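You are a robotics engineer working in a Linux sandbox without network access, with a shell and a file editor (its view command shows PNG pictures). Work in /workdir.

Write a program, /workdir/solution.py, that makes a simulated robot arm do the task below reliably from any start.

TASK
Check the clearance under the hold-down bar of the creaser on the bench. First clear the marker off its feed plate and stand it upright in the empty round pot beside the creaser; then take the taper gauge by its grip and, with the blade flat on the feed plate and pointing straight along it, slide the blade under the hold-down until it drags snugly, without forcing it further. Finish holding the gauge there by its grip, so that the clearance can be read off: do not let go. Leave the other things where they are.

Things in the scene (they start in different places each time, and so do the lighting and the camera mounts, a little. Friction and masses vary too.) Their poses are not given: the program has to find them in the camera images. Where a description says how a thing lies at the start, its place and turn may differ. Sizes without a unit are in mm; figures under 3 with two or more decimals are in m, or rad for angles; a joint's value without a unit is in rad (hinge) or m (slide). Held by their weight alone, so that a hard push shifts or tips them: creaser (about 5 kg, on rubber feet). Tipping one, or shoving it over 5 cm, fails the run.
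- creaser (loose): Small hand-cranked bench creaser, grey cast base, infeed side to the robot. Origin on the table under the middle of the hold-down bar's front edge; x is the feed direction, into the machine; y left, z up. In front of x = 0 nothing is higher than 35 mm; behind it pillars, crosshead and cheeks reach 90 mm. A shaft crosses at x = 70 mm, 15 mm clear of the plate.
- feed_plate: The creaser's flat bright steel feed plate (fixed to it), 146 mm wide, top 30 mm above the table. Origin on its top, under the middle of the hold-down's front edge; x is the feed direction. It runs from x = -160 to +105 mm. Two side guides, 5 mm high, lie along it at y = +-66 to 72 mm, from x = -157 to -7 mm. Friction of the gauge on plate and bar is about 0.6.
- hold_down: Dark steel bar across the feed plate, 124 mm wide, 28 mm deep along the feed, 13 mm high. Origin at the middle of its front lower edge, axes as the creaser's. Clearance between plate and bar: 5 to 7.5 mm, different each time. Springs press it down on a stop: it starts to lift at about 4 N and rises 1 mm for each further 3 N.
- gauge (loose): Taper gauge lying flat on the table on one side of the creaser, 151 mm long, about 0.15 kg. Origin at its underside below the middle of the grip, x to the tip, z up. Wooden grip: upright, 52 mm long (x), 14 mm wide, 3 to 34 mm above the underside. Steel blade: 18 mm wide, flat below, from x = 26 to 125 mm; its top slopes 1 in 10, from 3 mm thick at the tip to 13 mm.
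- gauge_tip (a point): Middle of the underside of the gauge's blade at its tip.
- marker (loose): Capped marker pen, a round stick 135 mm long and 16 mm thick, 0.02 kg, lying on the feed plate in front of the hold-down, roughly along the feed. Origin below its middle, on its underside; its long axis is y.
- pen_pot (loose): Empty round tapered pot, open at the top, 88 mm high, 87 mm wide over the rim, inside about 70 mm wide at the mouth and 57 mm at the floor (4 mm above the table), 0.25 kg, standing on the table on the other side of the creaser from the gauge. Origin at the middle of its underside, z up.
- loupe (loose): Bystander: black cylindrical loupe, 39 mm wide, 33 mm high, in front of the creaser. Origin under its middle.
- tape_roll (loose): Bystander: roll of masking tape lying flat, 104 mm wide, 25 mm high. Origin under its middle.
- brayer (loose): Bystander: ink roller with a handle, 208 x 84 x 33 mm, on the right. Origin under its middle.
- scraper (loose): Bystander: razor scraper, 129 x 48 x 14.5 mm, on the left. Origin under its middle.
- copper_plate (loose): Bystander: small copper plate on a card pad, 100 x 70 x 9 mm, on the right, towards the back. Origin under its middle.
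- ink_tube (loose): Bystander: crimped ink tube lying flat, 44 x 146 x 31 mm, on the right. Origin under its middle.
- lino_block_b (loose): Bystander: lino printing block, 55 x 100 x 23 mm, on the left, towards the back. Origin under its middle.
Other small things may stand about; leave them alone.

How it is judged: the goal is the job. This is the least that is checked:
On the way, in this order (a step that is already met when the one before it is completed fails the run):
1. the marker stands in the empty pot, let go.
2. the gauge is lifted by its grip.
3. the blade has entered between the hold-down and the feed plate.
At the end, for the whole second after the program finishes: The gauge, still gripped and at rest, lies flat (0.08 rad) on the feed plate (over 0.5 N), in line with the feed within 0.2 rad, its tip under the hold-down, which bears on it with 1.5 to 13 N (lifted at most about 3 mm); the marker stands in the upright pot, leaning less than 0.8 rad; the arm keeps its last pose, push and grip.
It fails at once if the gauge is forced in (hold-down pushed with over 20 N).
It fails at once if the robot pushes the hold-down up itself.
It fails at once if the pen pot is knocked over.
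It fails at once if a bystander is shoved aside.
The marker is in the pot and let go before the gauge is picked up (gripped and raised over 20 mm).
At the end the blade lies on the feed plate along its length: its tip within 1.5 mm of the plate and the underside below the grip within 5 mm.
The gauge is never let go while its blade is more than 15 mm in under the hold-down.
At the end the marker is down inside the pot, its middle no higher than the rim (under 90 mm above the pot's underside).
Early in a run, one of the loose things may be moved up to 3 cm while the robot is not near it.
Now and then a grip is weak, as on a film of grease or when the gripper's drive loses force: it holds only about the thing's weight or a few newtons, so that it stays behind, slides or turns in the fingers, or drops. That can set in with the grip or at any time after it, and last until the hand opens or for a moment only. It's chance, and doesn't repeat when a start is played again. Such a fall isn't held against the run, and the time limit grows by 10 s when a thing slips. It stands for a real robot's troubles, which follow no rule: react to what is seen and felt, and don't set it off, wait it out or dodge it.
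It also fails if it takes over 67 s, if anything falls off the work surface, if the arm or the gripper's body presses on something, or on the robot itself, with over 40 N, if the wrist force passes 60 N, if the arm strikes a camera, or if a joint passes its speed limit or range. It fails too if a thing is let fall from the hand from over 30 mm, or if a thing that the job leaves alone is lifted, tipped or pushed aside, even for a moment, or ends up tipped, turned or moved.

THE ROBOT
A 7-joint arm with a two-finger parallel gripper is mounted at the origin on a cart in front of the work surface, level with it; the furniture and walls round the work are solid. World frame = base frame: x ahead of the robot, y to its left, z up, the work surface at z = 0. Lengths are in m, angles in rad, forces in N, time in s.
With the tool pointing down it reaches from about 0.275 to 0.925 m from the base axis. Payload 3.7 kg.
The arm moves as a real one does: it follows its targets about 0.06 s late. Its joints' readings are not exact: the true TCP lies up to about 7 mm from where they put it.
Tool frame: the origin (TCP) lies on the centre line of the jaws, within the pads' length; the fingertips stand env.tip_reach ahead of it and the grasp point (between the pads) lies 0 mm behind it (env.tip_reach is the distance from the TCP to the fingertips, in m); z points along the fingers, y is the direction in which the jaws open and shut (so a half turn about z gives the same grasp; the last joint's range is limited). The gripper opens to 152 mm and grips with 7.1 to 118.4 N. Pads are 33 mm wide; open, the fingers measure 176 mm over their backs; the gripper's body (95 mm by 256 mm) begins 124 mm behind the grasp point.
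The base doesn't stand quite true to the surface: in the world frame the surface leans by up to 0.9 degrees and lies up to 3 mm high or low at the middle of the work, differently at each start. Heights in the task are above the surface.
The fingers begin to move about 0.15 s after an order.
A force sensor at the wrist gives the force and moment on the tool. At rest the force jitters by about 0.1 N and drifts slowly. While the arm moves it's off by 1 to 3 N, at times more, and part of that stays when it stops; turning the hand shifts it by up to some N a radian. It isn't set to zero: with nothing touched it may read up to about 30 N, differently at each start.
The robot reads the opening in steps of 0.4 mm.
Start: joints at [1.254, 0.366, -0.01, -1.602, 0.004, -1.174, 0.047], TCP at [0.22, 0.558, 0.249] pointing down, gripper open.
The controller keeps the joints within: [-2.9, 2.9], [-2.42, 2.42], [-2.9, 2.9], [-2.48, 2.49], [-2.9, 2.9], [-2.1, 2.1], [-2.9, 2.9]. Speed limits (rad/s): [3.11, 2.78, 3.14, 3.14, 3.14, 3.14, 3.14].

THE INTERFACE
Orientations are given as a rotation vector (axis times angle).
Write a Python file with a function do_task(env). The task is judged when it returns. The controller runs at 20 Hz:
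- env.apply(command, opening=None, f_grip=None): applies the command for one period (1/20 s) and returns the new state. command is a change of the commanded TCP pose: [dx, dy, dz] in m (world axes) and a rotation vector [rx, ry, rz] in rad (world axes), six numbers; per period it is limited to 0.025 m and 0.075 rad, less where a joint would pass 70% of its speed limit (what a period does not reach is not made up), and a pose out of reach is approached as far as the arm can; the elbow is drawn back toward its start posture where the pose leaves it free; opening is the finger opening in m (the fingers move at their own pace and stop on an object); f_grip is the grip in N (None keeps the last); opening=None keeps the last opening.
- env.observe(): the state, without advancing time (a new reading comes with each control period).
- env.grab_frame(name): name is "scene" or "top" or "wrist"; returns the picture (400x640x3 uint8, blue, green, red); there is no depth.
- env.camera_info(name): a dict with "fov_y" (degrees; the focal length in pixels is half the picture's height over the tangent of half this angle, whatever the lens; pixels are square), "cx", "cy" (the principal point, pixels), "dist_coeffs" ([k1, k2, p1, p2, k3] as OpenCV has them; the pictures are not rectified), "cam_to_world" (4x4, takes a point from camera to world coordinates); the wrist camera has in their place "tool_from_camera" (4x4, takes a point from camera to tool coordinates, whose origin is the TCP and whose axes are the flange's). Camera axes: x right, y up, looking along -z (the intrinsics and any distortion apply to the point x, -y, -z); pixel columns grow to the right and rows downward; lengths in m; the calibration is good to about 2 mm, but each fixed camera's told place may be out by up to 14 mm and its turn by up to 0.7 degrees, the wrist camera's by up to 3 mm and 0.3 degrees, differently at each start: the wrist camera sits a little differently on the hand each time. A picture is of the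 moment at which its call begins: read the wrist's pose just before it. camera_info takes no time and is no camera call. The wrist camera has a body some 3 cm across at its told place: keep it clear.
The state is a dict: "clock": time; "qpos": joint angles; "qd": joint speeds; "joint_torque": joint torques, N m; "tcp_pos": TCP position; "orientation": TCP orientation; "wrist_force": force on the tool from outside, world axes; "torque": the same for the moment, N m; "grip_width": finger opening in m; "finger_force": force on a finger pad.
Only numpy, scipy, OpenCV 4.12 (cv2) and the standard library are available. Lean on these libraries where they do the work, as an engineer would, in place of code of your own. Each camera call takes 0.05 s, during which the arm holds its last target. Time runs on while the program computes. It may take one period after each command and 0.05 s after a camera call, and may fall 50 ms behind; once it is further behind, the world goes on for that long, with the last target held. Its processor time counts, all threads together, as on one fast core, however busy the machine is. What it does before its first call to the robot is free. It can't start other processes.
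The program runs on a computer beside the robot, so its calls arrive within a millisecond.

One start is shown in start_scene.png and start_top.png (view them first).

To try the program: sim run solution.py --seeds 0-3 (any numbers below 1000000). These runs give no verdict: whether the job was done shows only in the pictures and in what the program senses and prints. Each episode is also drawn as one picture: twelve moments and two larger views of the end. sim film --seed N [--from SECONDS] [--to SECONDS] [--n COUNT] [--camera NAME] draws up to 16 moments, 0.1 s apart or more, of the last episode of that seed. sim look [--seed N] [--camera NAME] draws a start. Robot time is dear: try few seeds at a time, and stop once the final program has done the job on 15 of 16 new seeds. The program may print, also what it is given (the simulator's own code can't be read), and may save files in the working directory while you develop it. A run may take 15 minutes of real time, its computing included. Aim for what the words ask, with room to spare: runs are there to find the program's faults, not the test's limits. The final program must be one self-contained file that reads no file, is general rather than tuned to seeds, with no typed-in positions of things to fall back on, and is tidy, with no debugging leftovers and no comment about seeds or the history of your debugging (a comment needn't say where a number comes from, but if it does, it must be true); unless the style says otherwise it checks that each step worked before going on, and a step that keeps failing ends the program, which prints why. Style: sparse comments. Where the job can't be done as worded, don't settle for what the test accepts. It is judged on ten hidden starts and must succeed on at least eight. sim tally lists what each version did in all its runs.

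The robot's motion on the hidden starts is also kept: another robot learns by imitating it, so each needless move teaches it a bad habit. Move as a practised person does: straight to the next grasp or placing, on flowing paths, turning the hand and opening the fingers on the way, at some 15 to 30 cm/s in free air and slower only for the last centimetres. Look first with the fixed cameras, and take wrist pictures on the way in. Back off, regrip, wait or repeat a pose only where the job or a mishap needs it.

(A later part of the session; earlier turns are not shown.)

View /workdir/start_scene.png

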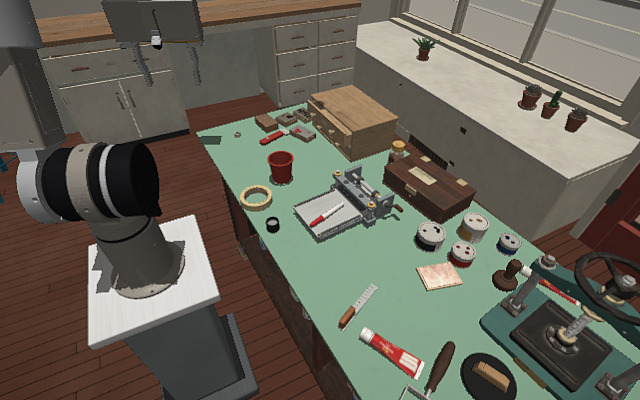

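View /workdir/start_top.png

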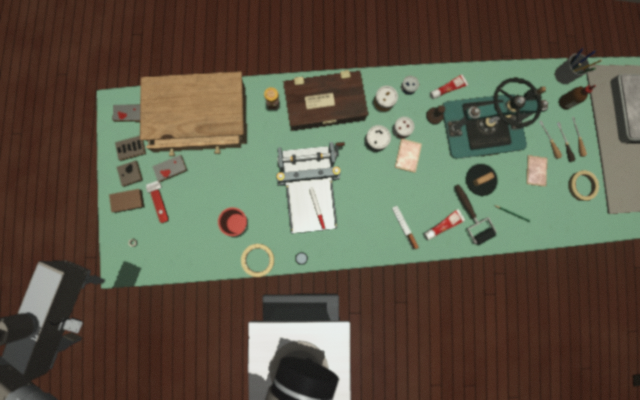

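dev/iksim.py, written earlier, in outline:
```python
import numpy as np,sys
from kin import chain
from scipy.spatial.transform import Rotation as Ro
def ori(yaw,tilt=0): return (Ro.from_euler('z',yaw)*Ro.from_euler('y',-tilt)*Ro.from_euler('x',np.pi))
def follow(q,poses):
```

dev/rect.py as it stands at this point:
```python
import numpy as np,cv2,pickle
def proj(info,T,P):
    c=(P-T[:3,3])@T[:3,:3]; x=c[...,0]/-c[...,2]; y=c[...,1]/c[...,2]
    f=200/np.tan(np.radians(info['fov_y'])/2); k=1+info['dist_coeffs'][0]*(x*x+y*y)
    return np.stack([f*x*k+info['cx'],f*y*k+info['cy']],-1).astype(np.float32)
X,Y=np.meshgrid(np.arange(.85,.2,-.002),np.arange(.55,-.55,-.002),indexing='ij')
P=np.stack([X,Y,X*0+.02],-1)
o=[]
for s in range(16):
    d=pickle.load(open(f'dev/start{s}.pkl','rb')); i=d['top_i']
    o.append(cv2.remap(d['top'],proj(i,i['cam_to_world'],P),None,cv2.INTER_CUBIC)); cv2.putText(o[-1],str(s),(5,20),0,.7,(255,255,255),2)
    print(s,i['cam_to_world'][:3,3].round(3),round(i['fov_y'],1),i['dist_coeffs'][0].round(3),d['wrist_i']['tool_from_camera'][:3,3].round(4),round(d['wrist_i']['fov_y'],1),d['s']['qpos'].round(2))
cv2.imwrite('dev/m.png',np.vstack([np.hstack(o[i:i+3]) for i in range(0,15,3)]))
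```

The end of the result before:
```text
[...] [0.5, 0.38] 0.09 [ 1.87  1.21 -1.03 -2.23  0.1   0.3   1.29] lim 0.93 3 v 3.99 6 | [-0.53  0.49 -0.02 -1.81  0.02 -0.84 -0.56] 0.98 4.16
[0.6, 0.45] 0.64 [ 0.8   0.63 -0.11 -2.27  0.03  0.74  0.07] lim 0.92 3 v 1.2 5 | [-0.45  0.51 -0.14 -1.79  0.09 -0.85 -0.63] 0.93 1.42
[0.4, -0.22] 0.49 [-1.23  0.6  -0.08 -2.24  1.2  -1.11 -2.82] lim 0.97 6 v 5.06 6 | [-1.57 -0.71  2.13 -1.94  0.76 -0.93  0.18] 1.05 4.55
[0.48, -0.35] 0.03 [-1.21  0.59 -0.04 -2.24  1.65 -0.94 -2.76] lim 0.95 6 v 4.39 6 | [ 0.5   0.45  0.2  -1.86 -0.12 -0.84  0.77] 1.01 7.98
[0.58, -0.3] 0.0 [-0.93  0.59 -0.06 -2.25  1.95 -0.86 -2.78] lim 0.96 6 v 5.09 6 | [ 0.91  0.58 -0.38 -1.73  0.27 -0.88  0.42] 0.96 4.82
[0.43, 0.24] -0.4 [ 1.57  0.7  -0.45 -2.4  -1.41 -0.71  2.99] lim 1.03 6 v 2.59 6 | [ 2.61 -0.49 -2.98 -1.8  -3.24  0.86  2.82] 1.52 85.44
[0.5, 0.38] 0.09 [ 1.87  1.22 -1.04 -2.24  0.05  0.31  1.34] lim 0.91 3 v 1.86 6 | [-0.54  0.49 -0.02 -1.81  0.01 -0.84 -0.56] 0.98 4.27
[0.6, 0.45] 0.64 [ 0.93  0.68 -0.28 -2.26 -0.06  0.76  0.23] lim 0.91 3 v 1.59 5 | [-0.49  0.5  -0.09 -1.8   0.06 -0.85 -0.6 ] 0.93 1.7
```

```bash
cd /workdir; cat > dev/iksim2.py <<'E'
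from iksim import *
S=[.22,.558,.249,1.196,0]
def alpha(g):
    for a in np.arange(.4,-.01,-.02):
        w=np.array(g[:3])-.399*ori(g[3],a).apply([0,0,1])-[0,0,.303]
        if np.linalg.norm(w)>.355: break
    return a
for WR in (.46,.55):
  print('----',WR)
  for g in ([.36,-.05,.045,.3],[.38,.03,.045,-.4],[.52,.08,.045,-.3],[.5,-.08,.045,.3]):
   al=alpha(g);g=g+[al];hv=np.add(g,[0,0,.07,0,0])
   q,a,b=follow(q0,seg(S,hv,3.)+seg(hv,g,1.2));print('pick',round(al,2),q,a.max().round(2),b.max().round(2));g2=np.add(g,[0,0,.05,0,0])
   q,a,b=follow(q,seg(g,g2,.6));be=min(1.57-al,1.22)
   for pot in ([.38,-.22],[.48,-.35],[.58,-.3],[.43,.24],[.5,.38],[.6,.45]):
    r=np.hypot(*pot);az=np.arctan2(pot[1],pot[0]);L=.399*np.sin(be);ph=np.arccos(np.clip((r*r+L**2-WR**2)/(2*r*L),-1,.75))
    y=az+np.sign(pot[1])*(ph-np.pi);h=pot+[.23,y,-be];l=pot+[.12,y,-be]
    q2,a,b=follow(q,seg(g2,h,2.6)+seg(h,l,1.5))
    h=np.add(l,[0,0,.06,0,0])
    q3,a3,b3=follow(q2,seg(l,h,.6)+seg(h,[.48,-.33*np.sign(pot[1]),.1,-.5*np.sign(pot[1]),0],3.))
    print(pot,round(y,2),q2,'lim',a.max().round(2),a.argmax(),'v',b.max().round(2),b.argmax(),'|',q3,a3.max().round(2),b3.max().round(2))
E
cd dev; python3 iksim2.py
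```

```text
---- 0.46
pick 0.1 [ 0.14  0.32 -0.28 -2.36  0.33 -0.4  -0.73] 0.95 0.67
[0.38, -0.22] 1.42 [ 0.59  0.87 -0.3  -2.24 -0.95 -1.05 -0.19] lim 0.93 3 v 0.63 4 | [ 0.72  0.5  -0.09 -1.8   0.06 -0.85  0.1 ] 0.9 0.58
[0.48, -0.35] 1.63 [ 0.3   0.88 -0.38 -2.25 -1.54 -0.93 -0.06] lim 0.93 3 v 0.94 4 | [ 0.67  0.49 -0.03 -1.81  0.02 -0.84  0.14] 0.91 0.94
[0.58, -0.3] 1.91 [ 0.28  0.85 -0.3  -2.26 -1.82 -0.99  0.  ] lim 0.93 3 v 1.25 4 | [ 0.67  0.49 -0.01 -1.81  0.01 -0.84  0.15] 0.92 1.15
[0.43, 0.24] -1.54 [-0.37  0.78  0.1  -2.11  1.14 -1.25  0.28] lim 0.93 3 v 1.01 6 | [-0.55  0.48  0.01 -1.82 -0.   -0.84 -0.05] 0.85 0.67
[0.5, 0.38] -1.68 [-0.11  0.78  0.12 -2.1   1.53 -1.14  0.29] lim 0.93 3 v 1.13 6 | [-0.52  0.49 -0.04 -1.81  0.02 -0.84 -0.07] 0.85 0.87
[0.6, 0.45] -1.78 [-0.02  0.81  0.17 -1.94  1.67 -1.02  0.41] lim 0.93 3 v 1.18 6 | [-0.52  0.49 -0.04 -1.81  0.02 -0.84 -0.07] 0.79 0.96
pick 0.14 [ 0.54  0.35 -0.35 -2.37  0.11 -0.33  0.52] 0.95 0.44
[0.38, -0.22] 1.42 [ 0.53  0.85 -0.23 -2.25 -0.98 -1.1  -0.15] lim 0.93 3 v 1.14 6 | [ 0.71  0.5  -0.07 -1.8   0.05 -0.84  0.11] 0.91 0.58
[0.48, -0.35] 1.63 [ 0.24  0.86 -0.3  -2.26 -1.56 -0.99 -0.05] lim 0.93 3 v 1.29 6 | [ 0.66  0.49 -0.01 -1.82  0.01 -0.84  0.15] 0.91 0.94
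[0.58, -0.3] 1.91 [ 0.23  0.83 -0.24 -2.27 -1.83 -1.03 -0.01] lim 0.93 3 v 1.39 4 | [ 0.66  0.48 -0.   -1.82  0.   -0.84  0.15] 0.92 1.14
[0.43, 0.24] -1.54 [-0.39  0.77  0.12 -2.11  1.13 -1.24  0.29] lim 0.93 3 v 0.78 5 | [-0.56  0.48  0.01 -1.82 -0.01 -0.84 -0.04] 0.85 0.67
[0.5, 0.38] -1.68 [-0.13  0.77  0.14 -2.1   1.52 -1.12  0.29] lim 0.93 3 v 0.85 4 | [-0.53  0.49 -0.03 -1.81  0.02 -0.84 -0.07] 0.85 0.87
[0.6, 0.45] -1.78 [-0.03  0.81  0.19 -1.94  1.67 -1.01  0.41] lim 0.93 3 v 0.95 4 | [-0.52  0.49 -0.03 -1.81  0.02 -0.84 -0.07] 0.79 0.96
pick 0.4 [ 0.8   0.55 -0.5  -2.25  0.   -0.09  0.7 ] 0.91 0.45
[0.38, -0.22] 1.41 [ 0.51  0.8  -0.23 -2.26 -0.98 -1.08 -0.18] lim 0.91 3 v 1.44 6 | [ 0.7   0.5  -0.07 -1.8   0.04 -0.84  0.12] 0.91 0.58
[0.48, -0.35] 1.63 [ 0.21  0.81 -0.28 -2.27 -1.56 -0.97 -0.09] lim 0.91 3 v 1.63 6 | [ 0.66  0.48 -0.   -1.82  0.   -0.84  0.15] 0.92 0.94
[0.58, -0.3] 1.91 [ 0.2   0.78 -0.22 -2.28 -1.84 -1.   -0.05] lim 0.92 3 v 1.68 6 | [ 0.65  0.48  0.01 -1.82 -0.   -0.84  0.16] 0.92 1.14
[0.43, 0.24] -1.54 [-0.35  0.73  0.1  -2.11  1.13 -1.22  0.33] lim 0.89 3 v 1.0 5 | [-0.55  0.48  0.   -1.82 -0.   -0.84 -0.05] 0.85 0.66
[0.5, 0.38] -1.68 [-0.09  0.74  0.11 -2.1   1.51 -1.09  0.34] lim 0.89 3 v 1.03 5 | [-0.52  0.49 -0.04 -1.81  0.03 -0.84 -0.07] 0.85 0.86
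[0.6, 0.45] -1.78 [-0.    0.77  0.17 -1.94  1.64 -0.96  0.46] lim 0.89 3 v 1.08 5 | [-0.52  0.49 -0.04 -1.81  0.02 -0.84 -0.07] 0.78 0.93
pick 0.4 [-0.33  0.37  0.02 -2.27  0.94 -0.28 -1.5 ] 0.92 1.13
[0.38, -0.22] 1.41 [ 0.59  0.84 -0.33 -2.24 -0.93 -1.02 -0.23] lim 0.9 3 v 0.86 4 | [ 0.72  0.5  -0.1  -1.79  0.06 -0.85  0.1 ] 0.9 0.57
[0.48, -0.35] 1.63 [ 0.32  0.86 -0.42 -2.25 -1.53 -0.86 -0.1 ] lim 0.91 3 v 1.0 4 | [ 0.68  0.49 -0.04 -1.81  0.02 -0.84  0.13] 0.91 0.93
[0.58, -0.3] 1.91 [ 0.28  0.81 -0.33 -2.26 -1.83 -0.92 -0.03] lim 0.91 3 v 1.35 4 | [ 0.67  0.49 -0.02 -1.81  0.01 -0.84  0.14] 0.91 1.16
[0.43, 0.24] -1.54 [-0.33  0.74  0.06 -2.1   1.14 -1.24  0.32] lim 0.9 3 v 1.99 6 | [-0.55  0.48 -0.   -1.82  0.   -0.84 -0.05] 0.85 0.66
[0.5, 0.38] -1.68 [-0.07  0.74  0.08 -2.1   1.52 -1.11  0.34] lim 0.9 3 v 2.14 6 | [-0.52  0.49 -0.05 -1.81  0.03 -0.84 -0.08] 0.85 0.86
[0.6, 0.45] -1.78 [ 0.02  0.77  0.14 -1.93  1.65 -0.99  0.47] lim 0.9 3 v 2.21 6 | [-0.52  0.49 -0.04 -1.81  0.03 -0.84 -0.08] 0.78 0.93
---- 0.55
pick 0.1 [ 0.14  0.32 -0.28 -2.36  0.33 -0.4  -0.73] 0.95 0.67
[0.38, -0.22] 1.14 [ 0.45  0.91 -0.28 -2.01 -0.72 -1.23 -0.34] lim 0.93 3 v 0.66 5 | [ 0.72  0.5  -0.09 -1.8   0.05 -0.85  0.1 ] 0.81 0.48
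[0.48, -0.35] 1.38 [ 0.33  0.95 -0.41 -2.02 -1.1  -0.98 -0.35] lim 0.93 3 v 0.71 4 | [ 0.71  0.5  -0.08 -1.8   0.05 -0.84  0.11] 0.81 0.67
[0.58, -0.3] 1.66 [ 0.42  0.95 -0.42 -2.03 -1.32 -0.92 -0.29] lim 0.93 3 v 0.81 4 | [ 0.72  0.5  -0.09 -1.8   0.06 -0.85  0.1 ] 0.82 0.78
[0.43, 0.24] -1.28 [-0.32  0.81  0.16 -1.91  0.92 -1.35  0.43] lim 0.93 3 v 0.95 6 | [-0.56  0.48  0.01 -1.82 -0.01 -0.84 -0.04] 0.78 0.56
[0.5, 0.38] -1.44 [-0.15  0.81  0.22 -1.91  1.22 -1.17  0.49] lim 0.93 3 v 1.07 6 | [-0.54  0.49 -0.01 -1.82  0.01 -0.84 -0.06] 0.77 0.71
[0.6, 0.45] -1.72 [-0.04  0.82  0.21 -1.9   1.58 -1.02  0.46] lim 0.93 3 v 1.16 6 | [-0.53  0.49 -0.03 -1.81  0.02 -0.84 -0.07] 0.77 0.9
pick 0.14 [ 0.54  0.35 -0.35 -2.37  0.11 -0.33  0.52] 0.95 0.44
[0.38, -0.22] 1.14 [ 0.41  0.89 -0.22 -2.02 -0.75 -1.27 -0.31] lim 0.93 3 v 1.07 6 | [ 0.7   0.5  -0.07 -1.8   0.04 -0.84  0.11] 0.82 0.48
[0.48, -0.35] 1.38 [ 0.27  0.92 -0.34 -2.03 -1.15 -1.04 -0.32] lim 0.93 3 v 1.22 6 | [ 0.7   0.49 -0.06 -1.8   0.04 -0.84  0.12] 0.82 0.68
[0.58, -0.3] 1.66 [ 0.36  0.92 -0.34 -2.04 -1.36 -0.98 -0.28] lim 0.93 3 v 1.25 6 | [ 0.7   0.5  -0.07 -1.8   0.04 -0.84  0.11] 0.82 0.8
[0.43, 0.24] -1.28 [-0.34  0.81  0.19 -1.92  0.91 -1.34  0.45] lim 0.93 3 v 0.81 5 | [-0.56  0.48  0.02 -1.82 -0.01 -0.84 -0.04] 0.78 0.56
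[0.5, 0.38] -1.44 [-0.17  0.81  0.24 -1.91  1.21 -1.16  0.5 ] lim 0.93 3 v 0.79 5 | [-0.55  0.48 -0.   -1.82  0.   -0.84 -0.05] 0.77 0.71
[0.6, 0.45] -1.72 [-0.06  0.82  0.23 -1.9   1.57 -1.    0.46] lim 0.93 3 v 0.89 4 | [-0.53  0.49 -0.02 -1.81  0.01 -0.84 -0.06] 0.77 0.9
pick 0.4 [ 0.8   0.55 -0.5  -2.25  0.   -0.09  0.7 ] 0.91 0.45
[0.38, -0.22] 1.12 [ 0.39  0.85 -0.21 -2.02 -0.74 -1.25 -0.33] lim 0.89 3 v 1.32 6 | [ 0.7   0.5  -0.06 -1.8   0.04 -0.84  0.12] 0.82 0.47
[0.48, -0.35] 1.38 [ 0.25  0.88 -0.32 -2.04 -1.14 -1.02 -0.36] lim 0.89 3 v 1.53 6 | [ 0.69  0.49 -0.05 -1.81  0.03 -0.84  0.12] 0.82 0.67
[0.58, -0.3] 1.66 [ 0.33  0.88 -0.32 -2.04 -1.35 -0.96 -0.31] lim 0.89 3 v 1.58 6 | [ 0.7   0.5  -0.06 -1.8   0.04 -0.84  0.12] 0.82 0.79
[0.43, 0.24] -1.27 [-0.31  0.78  0.17 -1.92  0.9  -1.32  0.47] lim 0.89 3 v 1.02 5 | [-0.56  0.48  0.01 -1.82 -0.01 -0.84 -0.04] 0.78 0.55
[0.5, 0.38] -1.43 [-0.14  0.78  0.22 -1.91  1.2  -1.13  0.54] lim 0.89 3 v 1.04 5 | [-0.54  0.49 -0.01 -1.82  0.01 -0.84 -0.06] 0.77 0.7
[0.6, 0.45] -1.73 [-0.03  0.78  0.21 -1.9   1.56 -0.96  0.51] lim 0.89 3 v 1.08 5 | [-0.53  0.49 -0.03 -1.81  0.02 -0.84 -0.07] 0.77 0.88
pick 0.4 [-0.33  0.37  0.02 -2.27  0.94 -0.28 -1.5 ] 0.92 1.13
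[0.38, -0.22] 1.12 [ 0.45  0.88 -0.3  -2.01 -0.69 -1.2  -0.38] lim 0.9 3 v 0.86 4 | [ 0.72  0.5  -0.09 -1.8   0.06 -0.85  0.1 ] 0.81 0.46
[0.48, -0.35] 1.38 [ 0.34  0.93 -0.44 -2.01 -1.07 -0.93 -0.41] lim 0.9 3 v 0.85 4 | [ 0.72  0.5  -0.09 -1.8   0.06 -0.85  0.1 ] 0.81 0.65
[0.58, -0.3] 1.66 [ 0.44  0.93 -0.46 -2.02 -1.28 -0.85 -0.35] lim 0.9 3 v 0.86 4 | [ 0.73  0.5  -0.1  -1.79  0.06 -0.85  0.1 ] 0.82 0.76
[0.43, 0.24] -1.27 [-0.28  0.78  0.13 -1.91  0.92 -1.34  0.45] lim 0.9 3 v 1.9 6 | [-0.55  0.48  0.   -1.82 -0.   -0.84 -0.05] 0.77 0.55
[0.5, 0.38] -1.43 [-0.11  0.78  0.18 -1.9   1.21 -1.16  0.53] lim 0.9 3 v 2.06 6 | [-0.54  0.49 -0.02 -1.81  0.01 -0.84 -0.06] 0.77 0.7
[0.6, 0.45] -1.73 [-0.    0.78  0.17 -1.9   1.57 -0.99  0.51] lim 0.9 3 v 2.19 6 | [-0.53  0.49 -0.03 -1.81  0.02 -0.84 -0.07] 0.77 0.88
```

```bash
cd /workdir; python3 - <<'E'
import pickle,numpy as np
np.set_printoptions(precision=3,suppress=True,linewidth=200)
log,_=pickle.load(open('dev/p2.pkl','rb'))
F=np.array([l['wrist_force'] for l in log]);T=np.array([l['torque'] for l in log])
print(F[120:140].std(0),T[120:140].std(0),T[280:370].std(0),F[280:370].std(0))
for i in (141,142,143,146,149,151): 
    f=F[i]-F[130:140].mean(0);t=T[i]-T[130:140].mean(0);print(f,t,np.cross(f,t)/(f@f))
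print(T[::15])
E
```

```text
[0.269 0.19  0.217] [0.01  0.011 0.007] [0.119 0.046 0.015] [0.668 1.258 0.869]
[-1.111  0.004  2.919] [-0.055 -0.218 -0.016] [ 0.065 -0.018  0.025]
[-9.744  2.904 19.078] [ 0.155 -0.373  0.127] [0.016 0.009 0.007]
[-17.002   5.476  32.098] [ 0.394 -0.649  0.322] [0.017 0.013 0.007]
[-18.938   6.897  36.728] [ 0.589 -0.878  0.47 ] [0.02  0.017 0.007]
[-21.271   8.815  42.425] [ 0.871 -1.1    0.643] [0.022 0.022 0.007]
[7.065 3.396 4.42 ] [ 0.383 -2.084  0.496] [ 0.135 -0.022 -0.198]
[[ 0.206 -0.251 -0.083]
 [ 0.126 -0.069 -0.069]
 [ 0.183  0.328  0.018]
 [ 0.216  0.67   0.098]
 [ 0.108  0.716  0.073]
 [ 0.091  1.439  0.129]
 [ 0.234  1.419  0.149]
 [ 0.396  1.383  0.162]
 [ 0.364  1.403  0.171]
 [ 0.388  1.373  0.163]
 [ 1.98   0.187  1.285]
 [ 0.353  1.341  0.115]
 [ 0.361  0.459  0.048]
 [ 1.024 -1.791 -0.137]
 [ 0.928 -1.909 -0.146]
 [ 1.023 -1.984 -0.191]
 [ 0.951 -1.753 -0.219]
 [ 0.361 -0.84  -0.1  ]
 [ 0.008 -0.019 -0.023]
 [ 0.195  0.12  -0.012]
 [ 0.161 -0.078  0.035]
 [ 0.162 -0.048  0.03 ]
 [ 0.085 -0.099  0.016]
 [ 0.363  0.023  0.022]
 [ 0.116 -0.016  0.014]
 [ 0.277 -0.074  0.016]]
```

```bash
cd /workdir; cat > solution.py <<'E'
"""Stand the marker in the pot, then slide the taper gauge under the creaser's hold-down.

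A thing's pose is (x, y, z of the surface under it, yaw); the hand's is (x, y, z, yaw, tilt),
where a positive tilt swings the fingers towards the yaw direction.
"""
import cv2
import numpy as np
from scipy.optimize import least_squares
from scipy.spatial.transform import Rotation

cv2.setNumThreads(1)

DT = 0.05
PLATE_TOP = 0.030
GUIDE_SCREWS = np.array([[x, y, 0.036] for x in (-0.013, -0.151) for y in (0.069, -0.069)])
MARKER_LENGTH, MARKER_RADIUS, CAP_LENGTH = 0.135, 0.008, 0.045
POT_HEIGHT, POT_RADIUS, POT_FLOOR = 0.088, 0.0435, 0.004
GAUGE_TIP = 0.125
PAD_HALF = 0.0165
SHOULDER, WRIST_TO_TCP = np.array([0.0, 0.0, 0.303]), 0.399
TABLE_BGR = np.array([0.845, 1.0, 0.755])


class Failure(Exception):
    pass


def wrap(angle):
    return (angle + np.pi) % (2 * np.pi) - np.pi


def soft(x, low, high):
    return np.clip((x - low) / (high - low), 0.0, 1.0)


def heading(yaw):
    return np.array([np.cos(yaw), np.sin(yaw), 0.0])


def turn(yaw):
    c, s = np.cos(yaw), np.sin(yaw)
    return np.array([[c, -s, 0.0], [s, c, 0.0], [0.0, 0.0, 1.0]])


def to_world(pose, points):
    return np.asarray(points) @ turn(pose[3]).T + pose[:3]


def to_local(pose, points):
    return (np.asarray(points) - pose[:3]) @ turn(pose[3])


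def hand_rotation(yaw, tilt):
    return Rotation.from_euler("ZYX", [yaw, -tilt, np.pi])


def raised(pose, height):
    return pose + np.array([0, 0, height, 0, 0])


# ---------------------------------------------------------------- seeing

def colour_share(bgr, name):
    """How far pixels are of the named colour, 0 to 1, in light or in shadow."""
    b, g, r = bgr[..., 0], bgr[..., 1], bgr[..., 2]
    if name == "steel":
        high, low = np.maximum(np.maximum(b, g), r), np.minimum(np.minimum(b, g), r)
        return 1 - soft((high - low) / (high + 8), 0.09, 0.19)
    warm = (r - b) / (r + 8)
    hue = (g - b) / (np.abs(r - b) + 4)
    if name == "red":
        return soft(warm, 0.25, 0.5) * (1 - soft(hue, 0.12, 0.3))
    if name == "wood":
        return soft(warm, 0.25, 0.5) * soft(hue, 0.15, 0.3) * (1 - soft(hue, 0.65, 0.85))
    return soft(warm, 0.2, 0.45) * soft(hue, 0.45, 0.6) * (1 - soft(hue, 1.0, 1.3))


class View:
    """One calibrated, white-balanced picture."""

    def __init__(self, image, info, state):
        self.image = image
        self.focal = image.shape[0] / 2 / np.tan(np.radians(info["fov_y"]) / 2)
        self.centre = np.array([info["cx"], info["cy"]])
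        self.distortion = np.asarray(info["dist_coeffs"])
        self.clear = np.full(image.shape[:2], 255, np.uint8)
        self.tool = np.eye(4)
        self.tool[:3, :3] = Rotation.from_rotvec(state["orientation"]).as_matrix()
        self.tool[:3, 3] = state["tcp_pos"]
        if "tool_from_camera" in info:
            self.pose = self.tool @ np.asarray(info["tool_from_camera"])
            self.mask_gripper(state["grip_width"] / 2)
        else:
            self.pose = np.asarray(info["cam_to_world"])
        self.eye = self.pose[:3, 3]
        pixels = image[::8, ::8].reshape(-1, 3).astype(np.float32)
        table = pixels[(pixels[:, 1] > 1.15 * pixels[:, 2]) & (pixels[:, 1] > 1.05 * pixels[:, 0])
                       & (pixels[:, 1] > 50)]
        tint = np.median(table / table[:, 1:2], axis=0) if len(table) > 100 else TABLE_BGR
        self.gain = (TABLE_BGR / tint).astype(np.float32)

    def from_tool(self, points):
        return np.asarray(points) @ self.tool[:3, :3].T + self.tool[:3, 3]

    def mask_gripper(self, half):
        for side in (1, -1):
            finger = [[x, side * (half + y), z] for x in (-0.019, 0.019)
                      for y, z in ((-0.001, 0.013), (0.014, 0.013), (0.03, -0.07), (-0.001, -0.07))]
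            outline = cv2.convexHull(self.project(self.from_tool(finger)).astype(np.int32))
            cv2.fillConvexPoly(self.clear, outline, 0)
        self.clear[int(self.project(self.from_tool([0.026, 0, -0.124]))[1]):] = 0

    def project(self, points):
        c = (points - self.pose[:3, 3]) @ self.pose[:3, :3]
        depth = np.maximum(-c[..., 2], 1e-3)
        x, y = c[..., 0] / depth, -c[..., 1] / depth
        k1, k2, p1, p2, k3 = self.distortion
        r2 = np.minimum(x * x + y * y, 2.0)
        k = 1 + r2 * (k1 + r2 * (k2 + r2 * k3))
        u = x * k + 2 * p1 * x * y + p2 * (r2 + 2 * x * x)
        v = y * k + 2 * p2 * x * y + p1 * (r2 + 2 * y * y)
        return np.stack([u, v], -1) * self.focal + self.centre

    def read(self, pixels):
        """Colours at a 2-D array of pixels, and whether each is in clear view."""
        pixels = np.clip(pixels, -50, 2000).astype(np.float32)
        bgr = cv2.remap(self.image, pixels, None, cv2.INTER_LINEAR) * self.gain
        return bgr, cv2.remap(self.clear, pixels, None, cv2.INTER_LINEAR) > 250

    def sample(self, points):
        return self.read(self.project(points))


def box(x0, x1, half):
    return lambda x, y, res: np.clip(np.minimum(x - x0, x1 - x) / res + 0.5, 0, 1) * np.clip(
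        (half - np.abs(y)) / res + 0.5, 0, 1)


def disc(radius, cx=0.0, cy=0.0):
    return lambda x, y, res: np.clip((radius - np.hypot(x - cx, np.abs(y) - cy)) / res + 0.5, 0, 1)


# A model is its half extent and its layers: (colour, height, patch, patch with its surround).
CREASER = (0.185, [("steel", PLATE_TOP, box(-0.160, -0.01, 0.073), box(-0.18, -0.01, 0.093)),
                   ("brass", 0.076, disc(0.012, 0.014, 0.087), disc(0.024, 0.014, 0.087))])
MARKER = (0.150, [("red", 0.009, box(0.0, CAP_LENGTH, 0.008), box(-0.012, CAP_LENGTH + 0.02, 0.02)),
                  ("steel", 0.009, box(CAP_LENGTH, MARKER_LENGTH, 0.008), box(0.0, MARKER_LENGTH, 0.008))])
POT = (0.060, [("red", POT_HEIGHT, disc(POT_RADIUS), disc(0.056))])
GAUGE = (0.140, [("wood", 0.030, box(-0.026, 0.026, 0.007), box(-0.038, 0.038, 0.021)),
                 ("steel", 0.007, box(0.030, GAUGE_TIP, 0.009), box(0.030, GAUGE_TIP + 0.012, 0.021))])


def match(view, model, pose, reach, turns, res):
    """Best pose of a model within reach of the given one, and its score (1 is perfect)."""
    extent, layers = model
    half, shift = int(extent / res), int(reach / res)
    axis = np.arange(-half - shift, half + shift + 1) * res
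    ys, xs = np.meshgrid(axis, axis)
    ty, tx = np.meshgrid(*[np.arange(-half, half + 1) * res] * 2)
    maps = []
    for colour, height, patch, surround in layers:
        grid = np.dstack([xs + pose[0], ys + pose[1], np.full_like(xs, pose[2] + height)])
        bgr, clear = view.sample(grid)
        inside = patch(tx, ty, res)
        outside = np.clip(surround(tx, ty, res) - inside, 0, 1)
        template = inside / inside.sum() - outside / outside.sum()
        maps.append((np.where(clear, colour_share(bgr, colour), 0.3).astype(np.float32),
                     template.astype(np.float32)))
    best_score, best = -np.inf, pose
    for yaw in pose[3] + np.atleast_1d(turns):
        spin = cv2.getRotationMatrix2D((half, half), np.degrees(yaw), 1.0)
        score = 0
        for share, template in maps:
            turned = cv2.warpAffine(template, spin, template.shape)
            x, y, w, h = cv2.boundingRect((turned != 0).astype(np.uint8))
            score = score + cv2.matchTemplate(share[y:y + h + 2 * shift, x:x + w + 2 * shift],
                                              turned[y:y + h, x:x + w], cv2.TM_CCORR)
        _, peak, _, (j, i) = cv2.minMaxLoc(score)
        if peak > best_score:
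            best_score = peak
            best = np.array([pose[0] + (i - shift) * res, pose[1] + (j - shift) * res, pose[2], wrap(yaw)])
    return best, best_score / len(layers)


def spread(half, step):
    return np.arange(-half, half + step / 2, step)


def fit_pose(residuals, pose, height_weight):
    """Refine a pose on residuals in pixels, with a weak hold on its height and yaw."""
    def cost(p):
        return np.r_[residuals(p), height_weight * (p[2] - pose[2]), p[3] - pose[3]]
    return least_squares(cost, pose, loss="soft_l1", f_scale=0.5, x_scale=[1, 1, 1, 10], max_nfev=12).x


def fit_outline(view, pose, points, normals, sign, height_weight):
    """Fit outline points to the nearby steps in green minus red."""
    steps = np.arange(-5, 5.1, 0.5)
    pixels = view.project(to_world(pose, points))
    across = view.project(to_world(pose, points + 0.001 * normals)) - pixels
    across /= np.linalg.norm(across, axis=1, keepdims=True)
    bgr, clear = view.read(pixels[:, None] + steps[:, None] * across[:, None])
    profile = sign * (bgr[..., 1] - bgr[..., 2])
    slope = profile[:, 2:] - profile[:, :-2]
    slope = cv2.GaussianBlur(slope, (5, 1), 1.2)
    good = clear.all(axis=1) & (slope.max(axis=1) > 2.5)
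    if good.sum() < 0.4 * len(points):
        return pose
    weight = np.clip(slope - 0.5 * slope.max(axis=1, keepdims=True), 0, None)[good]
    offset = weight @ steps[1:-1] / weight.sum(axis=1)
    points, pixels, across = points[good], pixels[good], across[good]
    return fit_pose(lambda p: ((view.project(to_world(p, points)) - pixels) * across).sum(axis=1) - offset,
                    pose, height_weight)


def see_creaser(view, guess, reach):
    pose, score = match(view, CREASER, guess, reach, spread(0.15, 0.05), 0.004)
    if score < 0.3:
        return None
    for radius in (8, 4):
        window = np.dstack(np.meshgrid(*[np.arange(-radius, radius + 1.0)] * 2))
        found, screws = [], []
        for screw, pixel in zip(GUIDE_SCREWS, np.round(view.project(to_world(pose, GUIDE_SCREWS)))):
            bgr, clear = view.read(pixel + window)
            gold = (bgr[..., 2] - bgr[..., 0]) * (bgr[..., 2] > bgr[..., 1]) * (bgr[..., 1] > bgr[..., 0] + 5)
            if clear[radius, radius] and gold.max() > 14:
                weight = np.clip(gold - 0.35 * gold.max(), 0, None)
                found.append(pixel + np.tensordot(weight, window, 2) / weight.sum())
                screws.append(screw)
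        if len(found) < 2:
            break
        pose = fit_pose(lambda p: (view.project(to_world(p, screws)) - found).ravel(), pose, 40.0)
    return pose


def see_marker(view, guess, reach):
    pose, score = match(view, MARKER, guess, reach, spread(0.3, 0.1), 0.003)
    if score < 0.45:
        return None
    cap = (0.07, MARKER[1][:1])
    return match(view, cap, pose, 0.005, spread(0.12, 0.02), 0.001)[0]


def see_pot(view, guess, reach):
    pose, score = match(view, POT, guess, reach, 0.0, 0.002)
    if score < 0.4:
        return None
    away = np.arctan2(*(pose[:2] - view.eye[:2])[::-1])
    pose[3] = 0.0
    normals = np.array([heading(away + a) for a in spread(1.6, 0.08)])
    rim = normals * POT_RADIUS + [0, 0, POT_HEIGHT - 0.001]
    for _ in range(2):
        pose = fit_outline(view, pose, rim, normals, 1, 100.0)
    return pose


def see_gauge(view, guess, reach):
    pose, score = match(view, GAUGE, guess, reach, spread(0.3, 0.06), 0.003)
    if score < 0.4:
        return None
    outline = [([x, s * 0.009, 0.003 + 0.1 * (GAUGE_TIP - x)], [0, s, 0])
               for x in np.linspace(0.035, 0.12, 14) for s in (1, -1)]
    for y in np.linspace(-0.004, 0.004, 5):
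        outline += [([GAUGE_TIP, y, 0.003], [1, 0, 0]), ([-0.026, y, 0.032], [-1, 0, 0])]
    points, normals = np.array(outline, float).transpose(1, 0, 2)
    for _ in range(2):
        pose = fit_outline(view, pose, points, normals, 1, 100.0)
    return pose
E
cat > dev/tv.py <<'E'
import sys,pickle,time;sys.path.insert(0,'/workdir')
from solution import *
np.set_printoptions(precision=4,suppress=True,linewidth=200)
def draw(im,v,pose,pts,c):
    for p in v.project(to_world(pose,pts)): cv2.circle(im,(int(p[0]*2+1),int(p[1]*2+1)),2,c,-1)
GP=[[-.026,0,.034],[.026,0,.034],[.125,.009,.003],[.125,-.009,.003]];MP=[[0,0,.008],[.045,0,.008],[.135,0,.008]];PP=[heading(a)*.0435+[0,0,.088] for a in np.arange(0,6.3,.5)]
if __name__=='__main__':
  o=[]
  for s in range(16):
    d=pickle.load(open(f'dev/start{s}.pkl','rb'));t=time.time();v=View(d['top'],d['top_i'],d['s'])
    W=np.array([.5,0,0,0])
    c,sc=match(v,CREASER,W,.25,spread(.5,.07),.005);t1=time.time()
    m,sm=match(v,MARKER,np.r_[to_world(c,[-.15,0,.03]),c[3]],.07,spread(.5,.1),.003);t2=time.time()
    p,sp=match(v,POT,W,.55,0,.004);t3=time.time()
    g,sg=match(v,GAUGE,W,.5,spread(.8,.08),.004);t4=time.time()
    print(s,c,round(sc,2),to_local(c,m[:3])[:2],round(m[3]-c[3],2),round(sm,2),p[:2],round(sp,2),g,round(sg,2),np.diff([t,t1,t2,t3,t4]).round(3))
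    if s==0:S=c,m,p,g;info=d['wrist_i']
    im=cv2.resize(d['top'],None,fx=2,fy=2)
    draw(im,v,c,GUIDE_SCREWS,(255,0,0));draw(im,v,m,MP,(255,0,255));draw(im,v,p,PP,(0,255,255));draw(im,v,g,GP,(255,0,0));o.append(im[250:550,270:930])
  cv2.imwrite('dev/m.png',np.vstack([np.hstack(o[i:i+3]) for i in range(0,15,3)]))
  log,pics=pickle.load(open('dev/p2.pkl','rb'));o=[]
  for i,(tag,s,img) in enumerate(pics):
    v=View(img,info,s);r=[];im=img.copy();im[v.clear==0]//=2;im=cv2.resize(im,None,fx=2,fy=2)
    for f,g,P in zip((see_creaser,see_marker,see_pot,see_gauge),S,(GUIDE_SCREWS,MP,PP,GP)):
        t=time.time();x=f(v,g,.06);r+=[x,int((time.time()-t)*1e3)]
        if x is not None: draw(im,v,x,P,(255,0,255))
    print(i,tag,*r);o.append(cv2.resize(im[:600],None,fx=.5,fy=.5,interpolation=cv2.INTER_AREA))
  cv2.imwrite('dev/m2.png',np.vstack([np.hstack(o[i:i+3]) for i in range(1,19,3)]))
E
OMP_NUM_THREADS=1 python3 dev/tv.py
```

View /workdir/dev/m2.png

```text
0 [ 0.64  0.05  0.   -0.22] 0.62 [-0.1549  0.0081] 0.2 0.77 [0.504 0.304] 0.89 [ 0.464 -0.324  0.    -0.56 ] 0.73 [0.033 0.064 0.04  0.069]
1 [ 0.51  -0.025  0.     0.2  ] 0.57 [-0.1647  0.003 ] -0.1 0.8 [ 0.46  -0.272] 0.9 [ 0.372  0.244  0.    -0.16 ] 0.72 [0.02  0.011 0.014 0.068]
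2 [ 0.54 -0.05  0.   -0.15] 0.61 [-0.157   0.0262] -0.2 0.81 [0.584 0.432] 0.8 [ 0.416 -0.26   0.    -0.4  ] 0.77 [0.019 0.01  0.015 0.063]
3 [ 0.535 -0.025  0.     0.06 ] 0.6 [-0.1702  0.0132] -0.2 0.75 [0.54 0.3 ] 0.9 [ 0.44 -0.3   0.   -0.24] 0.73 [0.018 0.009 0.014 0.064]
4 [ 0.545 -0.005  0.    -0.15 ] 0.56 [-0.1598  0.0046] -0.1 0.74 [0.496 0.36 ] 0.75 [ 0.408 -0.28   0.    -0.48 ] 0.72 [0.02  0.01  0.016 0.061]
5 [ 0.58  -0.025  0.    -0.08 ] 0.53 [-0.1659  0.0108] -0.2 0.75 [0.528 0.312] 0.9 [ 0.468 -0.252  0.    -0.4  ] 0.73 [0.018 0.01  0.014 0.065]
6 [ 0.51  -0.045  0.    -0.01 ] 0.52 [-0.1531  0.015 ] -0.1 0.76 [0.512 0.22 ] 0.64 [ 0.448 -0.332  0.     0.48 ] 0.7 [0.018 0.01  0.015 0.065]
7 [ 0.58 -0.09  0.   -0.08] 0.57 [-0.1659  0.0108] 0.1 0.78 [ 0.404 -0.22 ] 0.91 [ 0.536  0.236  0.    -0.4  ] 0.72 [0.022 0.011 0.015 0.086]
8 [ 0.55 -0.07  0.    0.13] 0.45 [-0.1563 -0.0022] -0.1 0.69 [0.552 0.3  ] 0.9 [ 0.432 -0.328  0.    -0.16 ] 0.69 [0.025 0.01  0.014 0.065]
9 [ 0.635 -0.005  0.     0.13 ] 0.58 [-0.1585  0.0041] 0.2 0.74 [0.524 0.196] 0.91 [ 0.392 -0.296  0.    -0.48 ] 0.7 [0.018 0.011 0.014 0.064]
10 [ 0.61   0.065  0.    -0.08 ] 0.62 [-0.1642 -0.0102] 0.1 0.76 [0.44  0.244] 0.81 [ 0.364 -0.24   0.    -0.16 ] 0.68 [0.018 0.01  0.014 0.067]
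11 [ 0.52  -0.125  0.    -0.15 ] 0.58 [-0.1613  0.0347] -0.3 0.82 [ 0.424 -0.332] 0.91 [ 0.532  0.288  0.    -0.4  ] 0.7 [0.019 0.01  0.014 0.067]
12 [ 0.54  -0.045  0.    -0.15 ] 0.54 [-0.1593  0.0016] -0.2 0.74 [ 0.468 -0.332] 0.91 [0.424 0.392 0.    0.48 ] 0.71 [0.018 0.01  0.013 0.064]
13 [ 0.63 -0.01  0.   -0.08] 0.59 [-0.1651  0.0379] -0.2 0.72 [ 0.544 -0.228] 0.75 [0.416 0.228 0.    0.56 ] 0.65 [0.018 0.01  0.014 0.075]
14 [0.61  0.045 0.    0.13 ] 0.61 [-0.1601 -0.0078] 0.1 0.75 [ 0.556 -0.212] 0.93 [ 0.388  0.232  0.    -0.24 ] 0.73 [0.017 0.01  0.014 0.067]
15 [ 0.58   0.065  0.    -0.22 ] 0.51 [-0.1597 -0.0114] -0.1 0.71 [ 0.416 -0.328] 0.54 [0.404 0.328 0.    0.16 ] 0.66 [0.021 0.01  0.013 0.062]
0 start None 46 None 7 None 2 None 8
1 mv None 44 [ 0.4826  0.0887  0.03   -0.18  ] 53 [ 0.4932  0.2979 -0.0009 -0.0746] 18 None 9
2 mv [ 0.6317  0.0497  0.0005 -0.1849] 55 [ 0.4776  0.0867  0.03   -0.06  ] 53 [ 0.4907  0.3004  0.0004 -0.0758] 18 None 9
3 mv [ 0.6305  0.051  -0.0001 -0.1859] 57 [0.4756 0.0867 0.03   0.    ] 53 [ 0.4889  0.3022  0.0013 -0.0569] 19 None 9
4 mv [ 0.6294  0.0522 -0.0002 -0.187 ] 56 [ 0.4746  0.0887  0.03   -0.02  ] 57 [ 0.4879  0.3039  0.0012 -0.0986] 22 None 9
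5 a [ 0.6289  0.0531 -0.0002 -0.1878] 64 [ 0.4736  0.0897  0.03   -0.02  ] 55 [0.4968 0.3194 0.0003 0.0493] 17 None 10
6 b [ 0.6294  0.0527 -0.0016 -0.1898] 57 [ 0.4756  0.0917  0.03   -0.1   ] 55 [0.504 0.306 0.    0.   ] 3 None 9
7 closed [ 0.6291  0.0537 -0.0014 -0.1901] 65 None 10 None 3 None 10
8 touch [ 0.629   0.0539 -0.0013 -0.1908] 57 None 11 None 3 None 12
9 mv [ 0.6286  0.0537 -0.0002 -0.1893] 61 None 8 None 2 [ 0.4462 -0.2016  0.0938 -0.6442] 31
10 mv [ 0.6288  0.0533  0.0014 -0.1871] 58 [0.4396 0.1317 0.03   0.06  ] 56 [ 0.4963  0.318   0.0028 -0.0137] 17 [ 0.4766 -0.2541  0.0572 -0.4942] 28
11 mv [ 0.63    0.0529  0.003  -0.1882] 60 [ 0.4706  0.0887  0.03   -0.08  ] 54 [ 0.4964  0.3165  0.0036 -0.0153] 17 [ 0.5376 -0.1109  0.119  -0.7804] 32
12 pot [ 0.6319  0.052   0.0035 -0.1895] 60 [0.4696 0.0827 0.03   0.    ] 56 [ 0.4974  0.3145  0.0046 -0.0301] 18 None 9
13 pot2 [ 0.6323  0.0517  0.0034 -0.1908] 57 [0.4686 0.0797 0.03   0.    ] 53 [ 0.4969  0.3141  0.0051 -0.0014] 17 None 9
14 mv [ 0.6281  0.0549  0.0048 -0.1929] 56 [ 0.4726  0.0987  0.03   -0.08  ] 51 None 2 [ 0.4551 -0.3216 -0.0051 -0.552 ] 22
15 mv None 45 None 7 None 2 [ 0.4533 -0.3161  0.0147 -0.5583] 22
16 g None 45 None 8 None 1 [ 0.4558 -0.3198 -0.0038 -0.558 ] 21
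17 g2 None 45 None 7 None 2 [ 0.456  -0.3203 -0.0038 -0.5591] 20
18 c [ 0.6292  0.0544  0.0005 -0.1891] 54 [0.4716 0.0907 0.03   0.    ] 55 None 2 None 8
```

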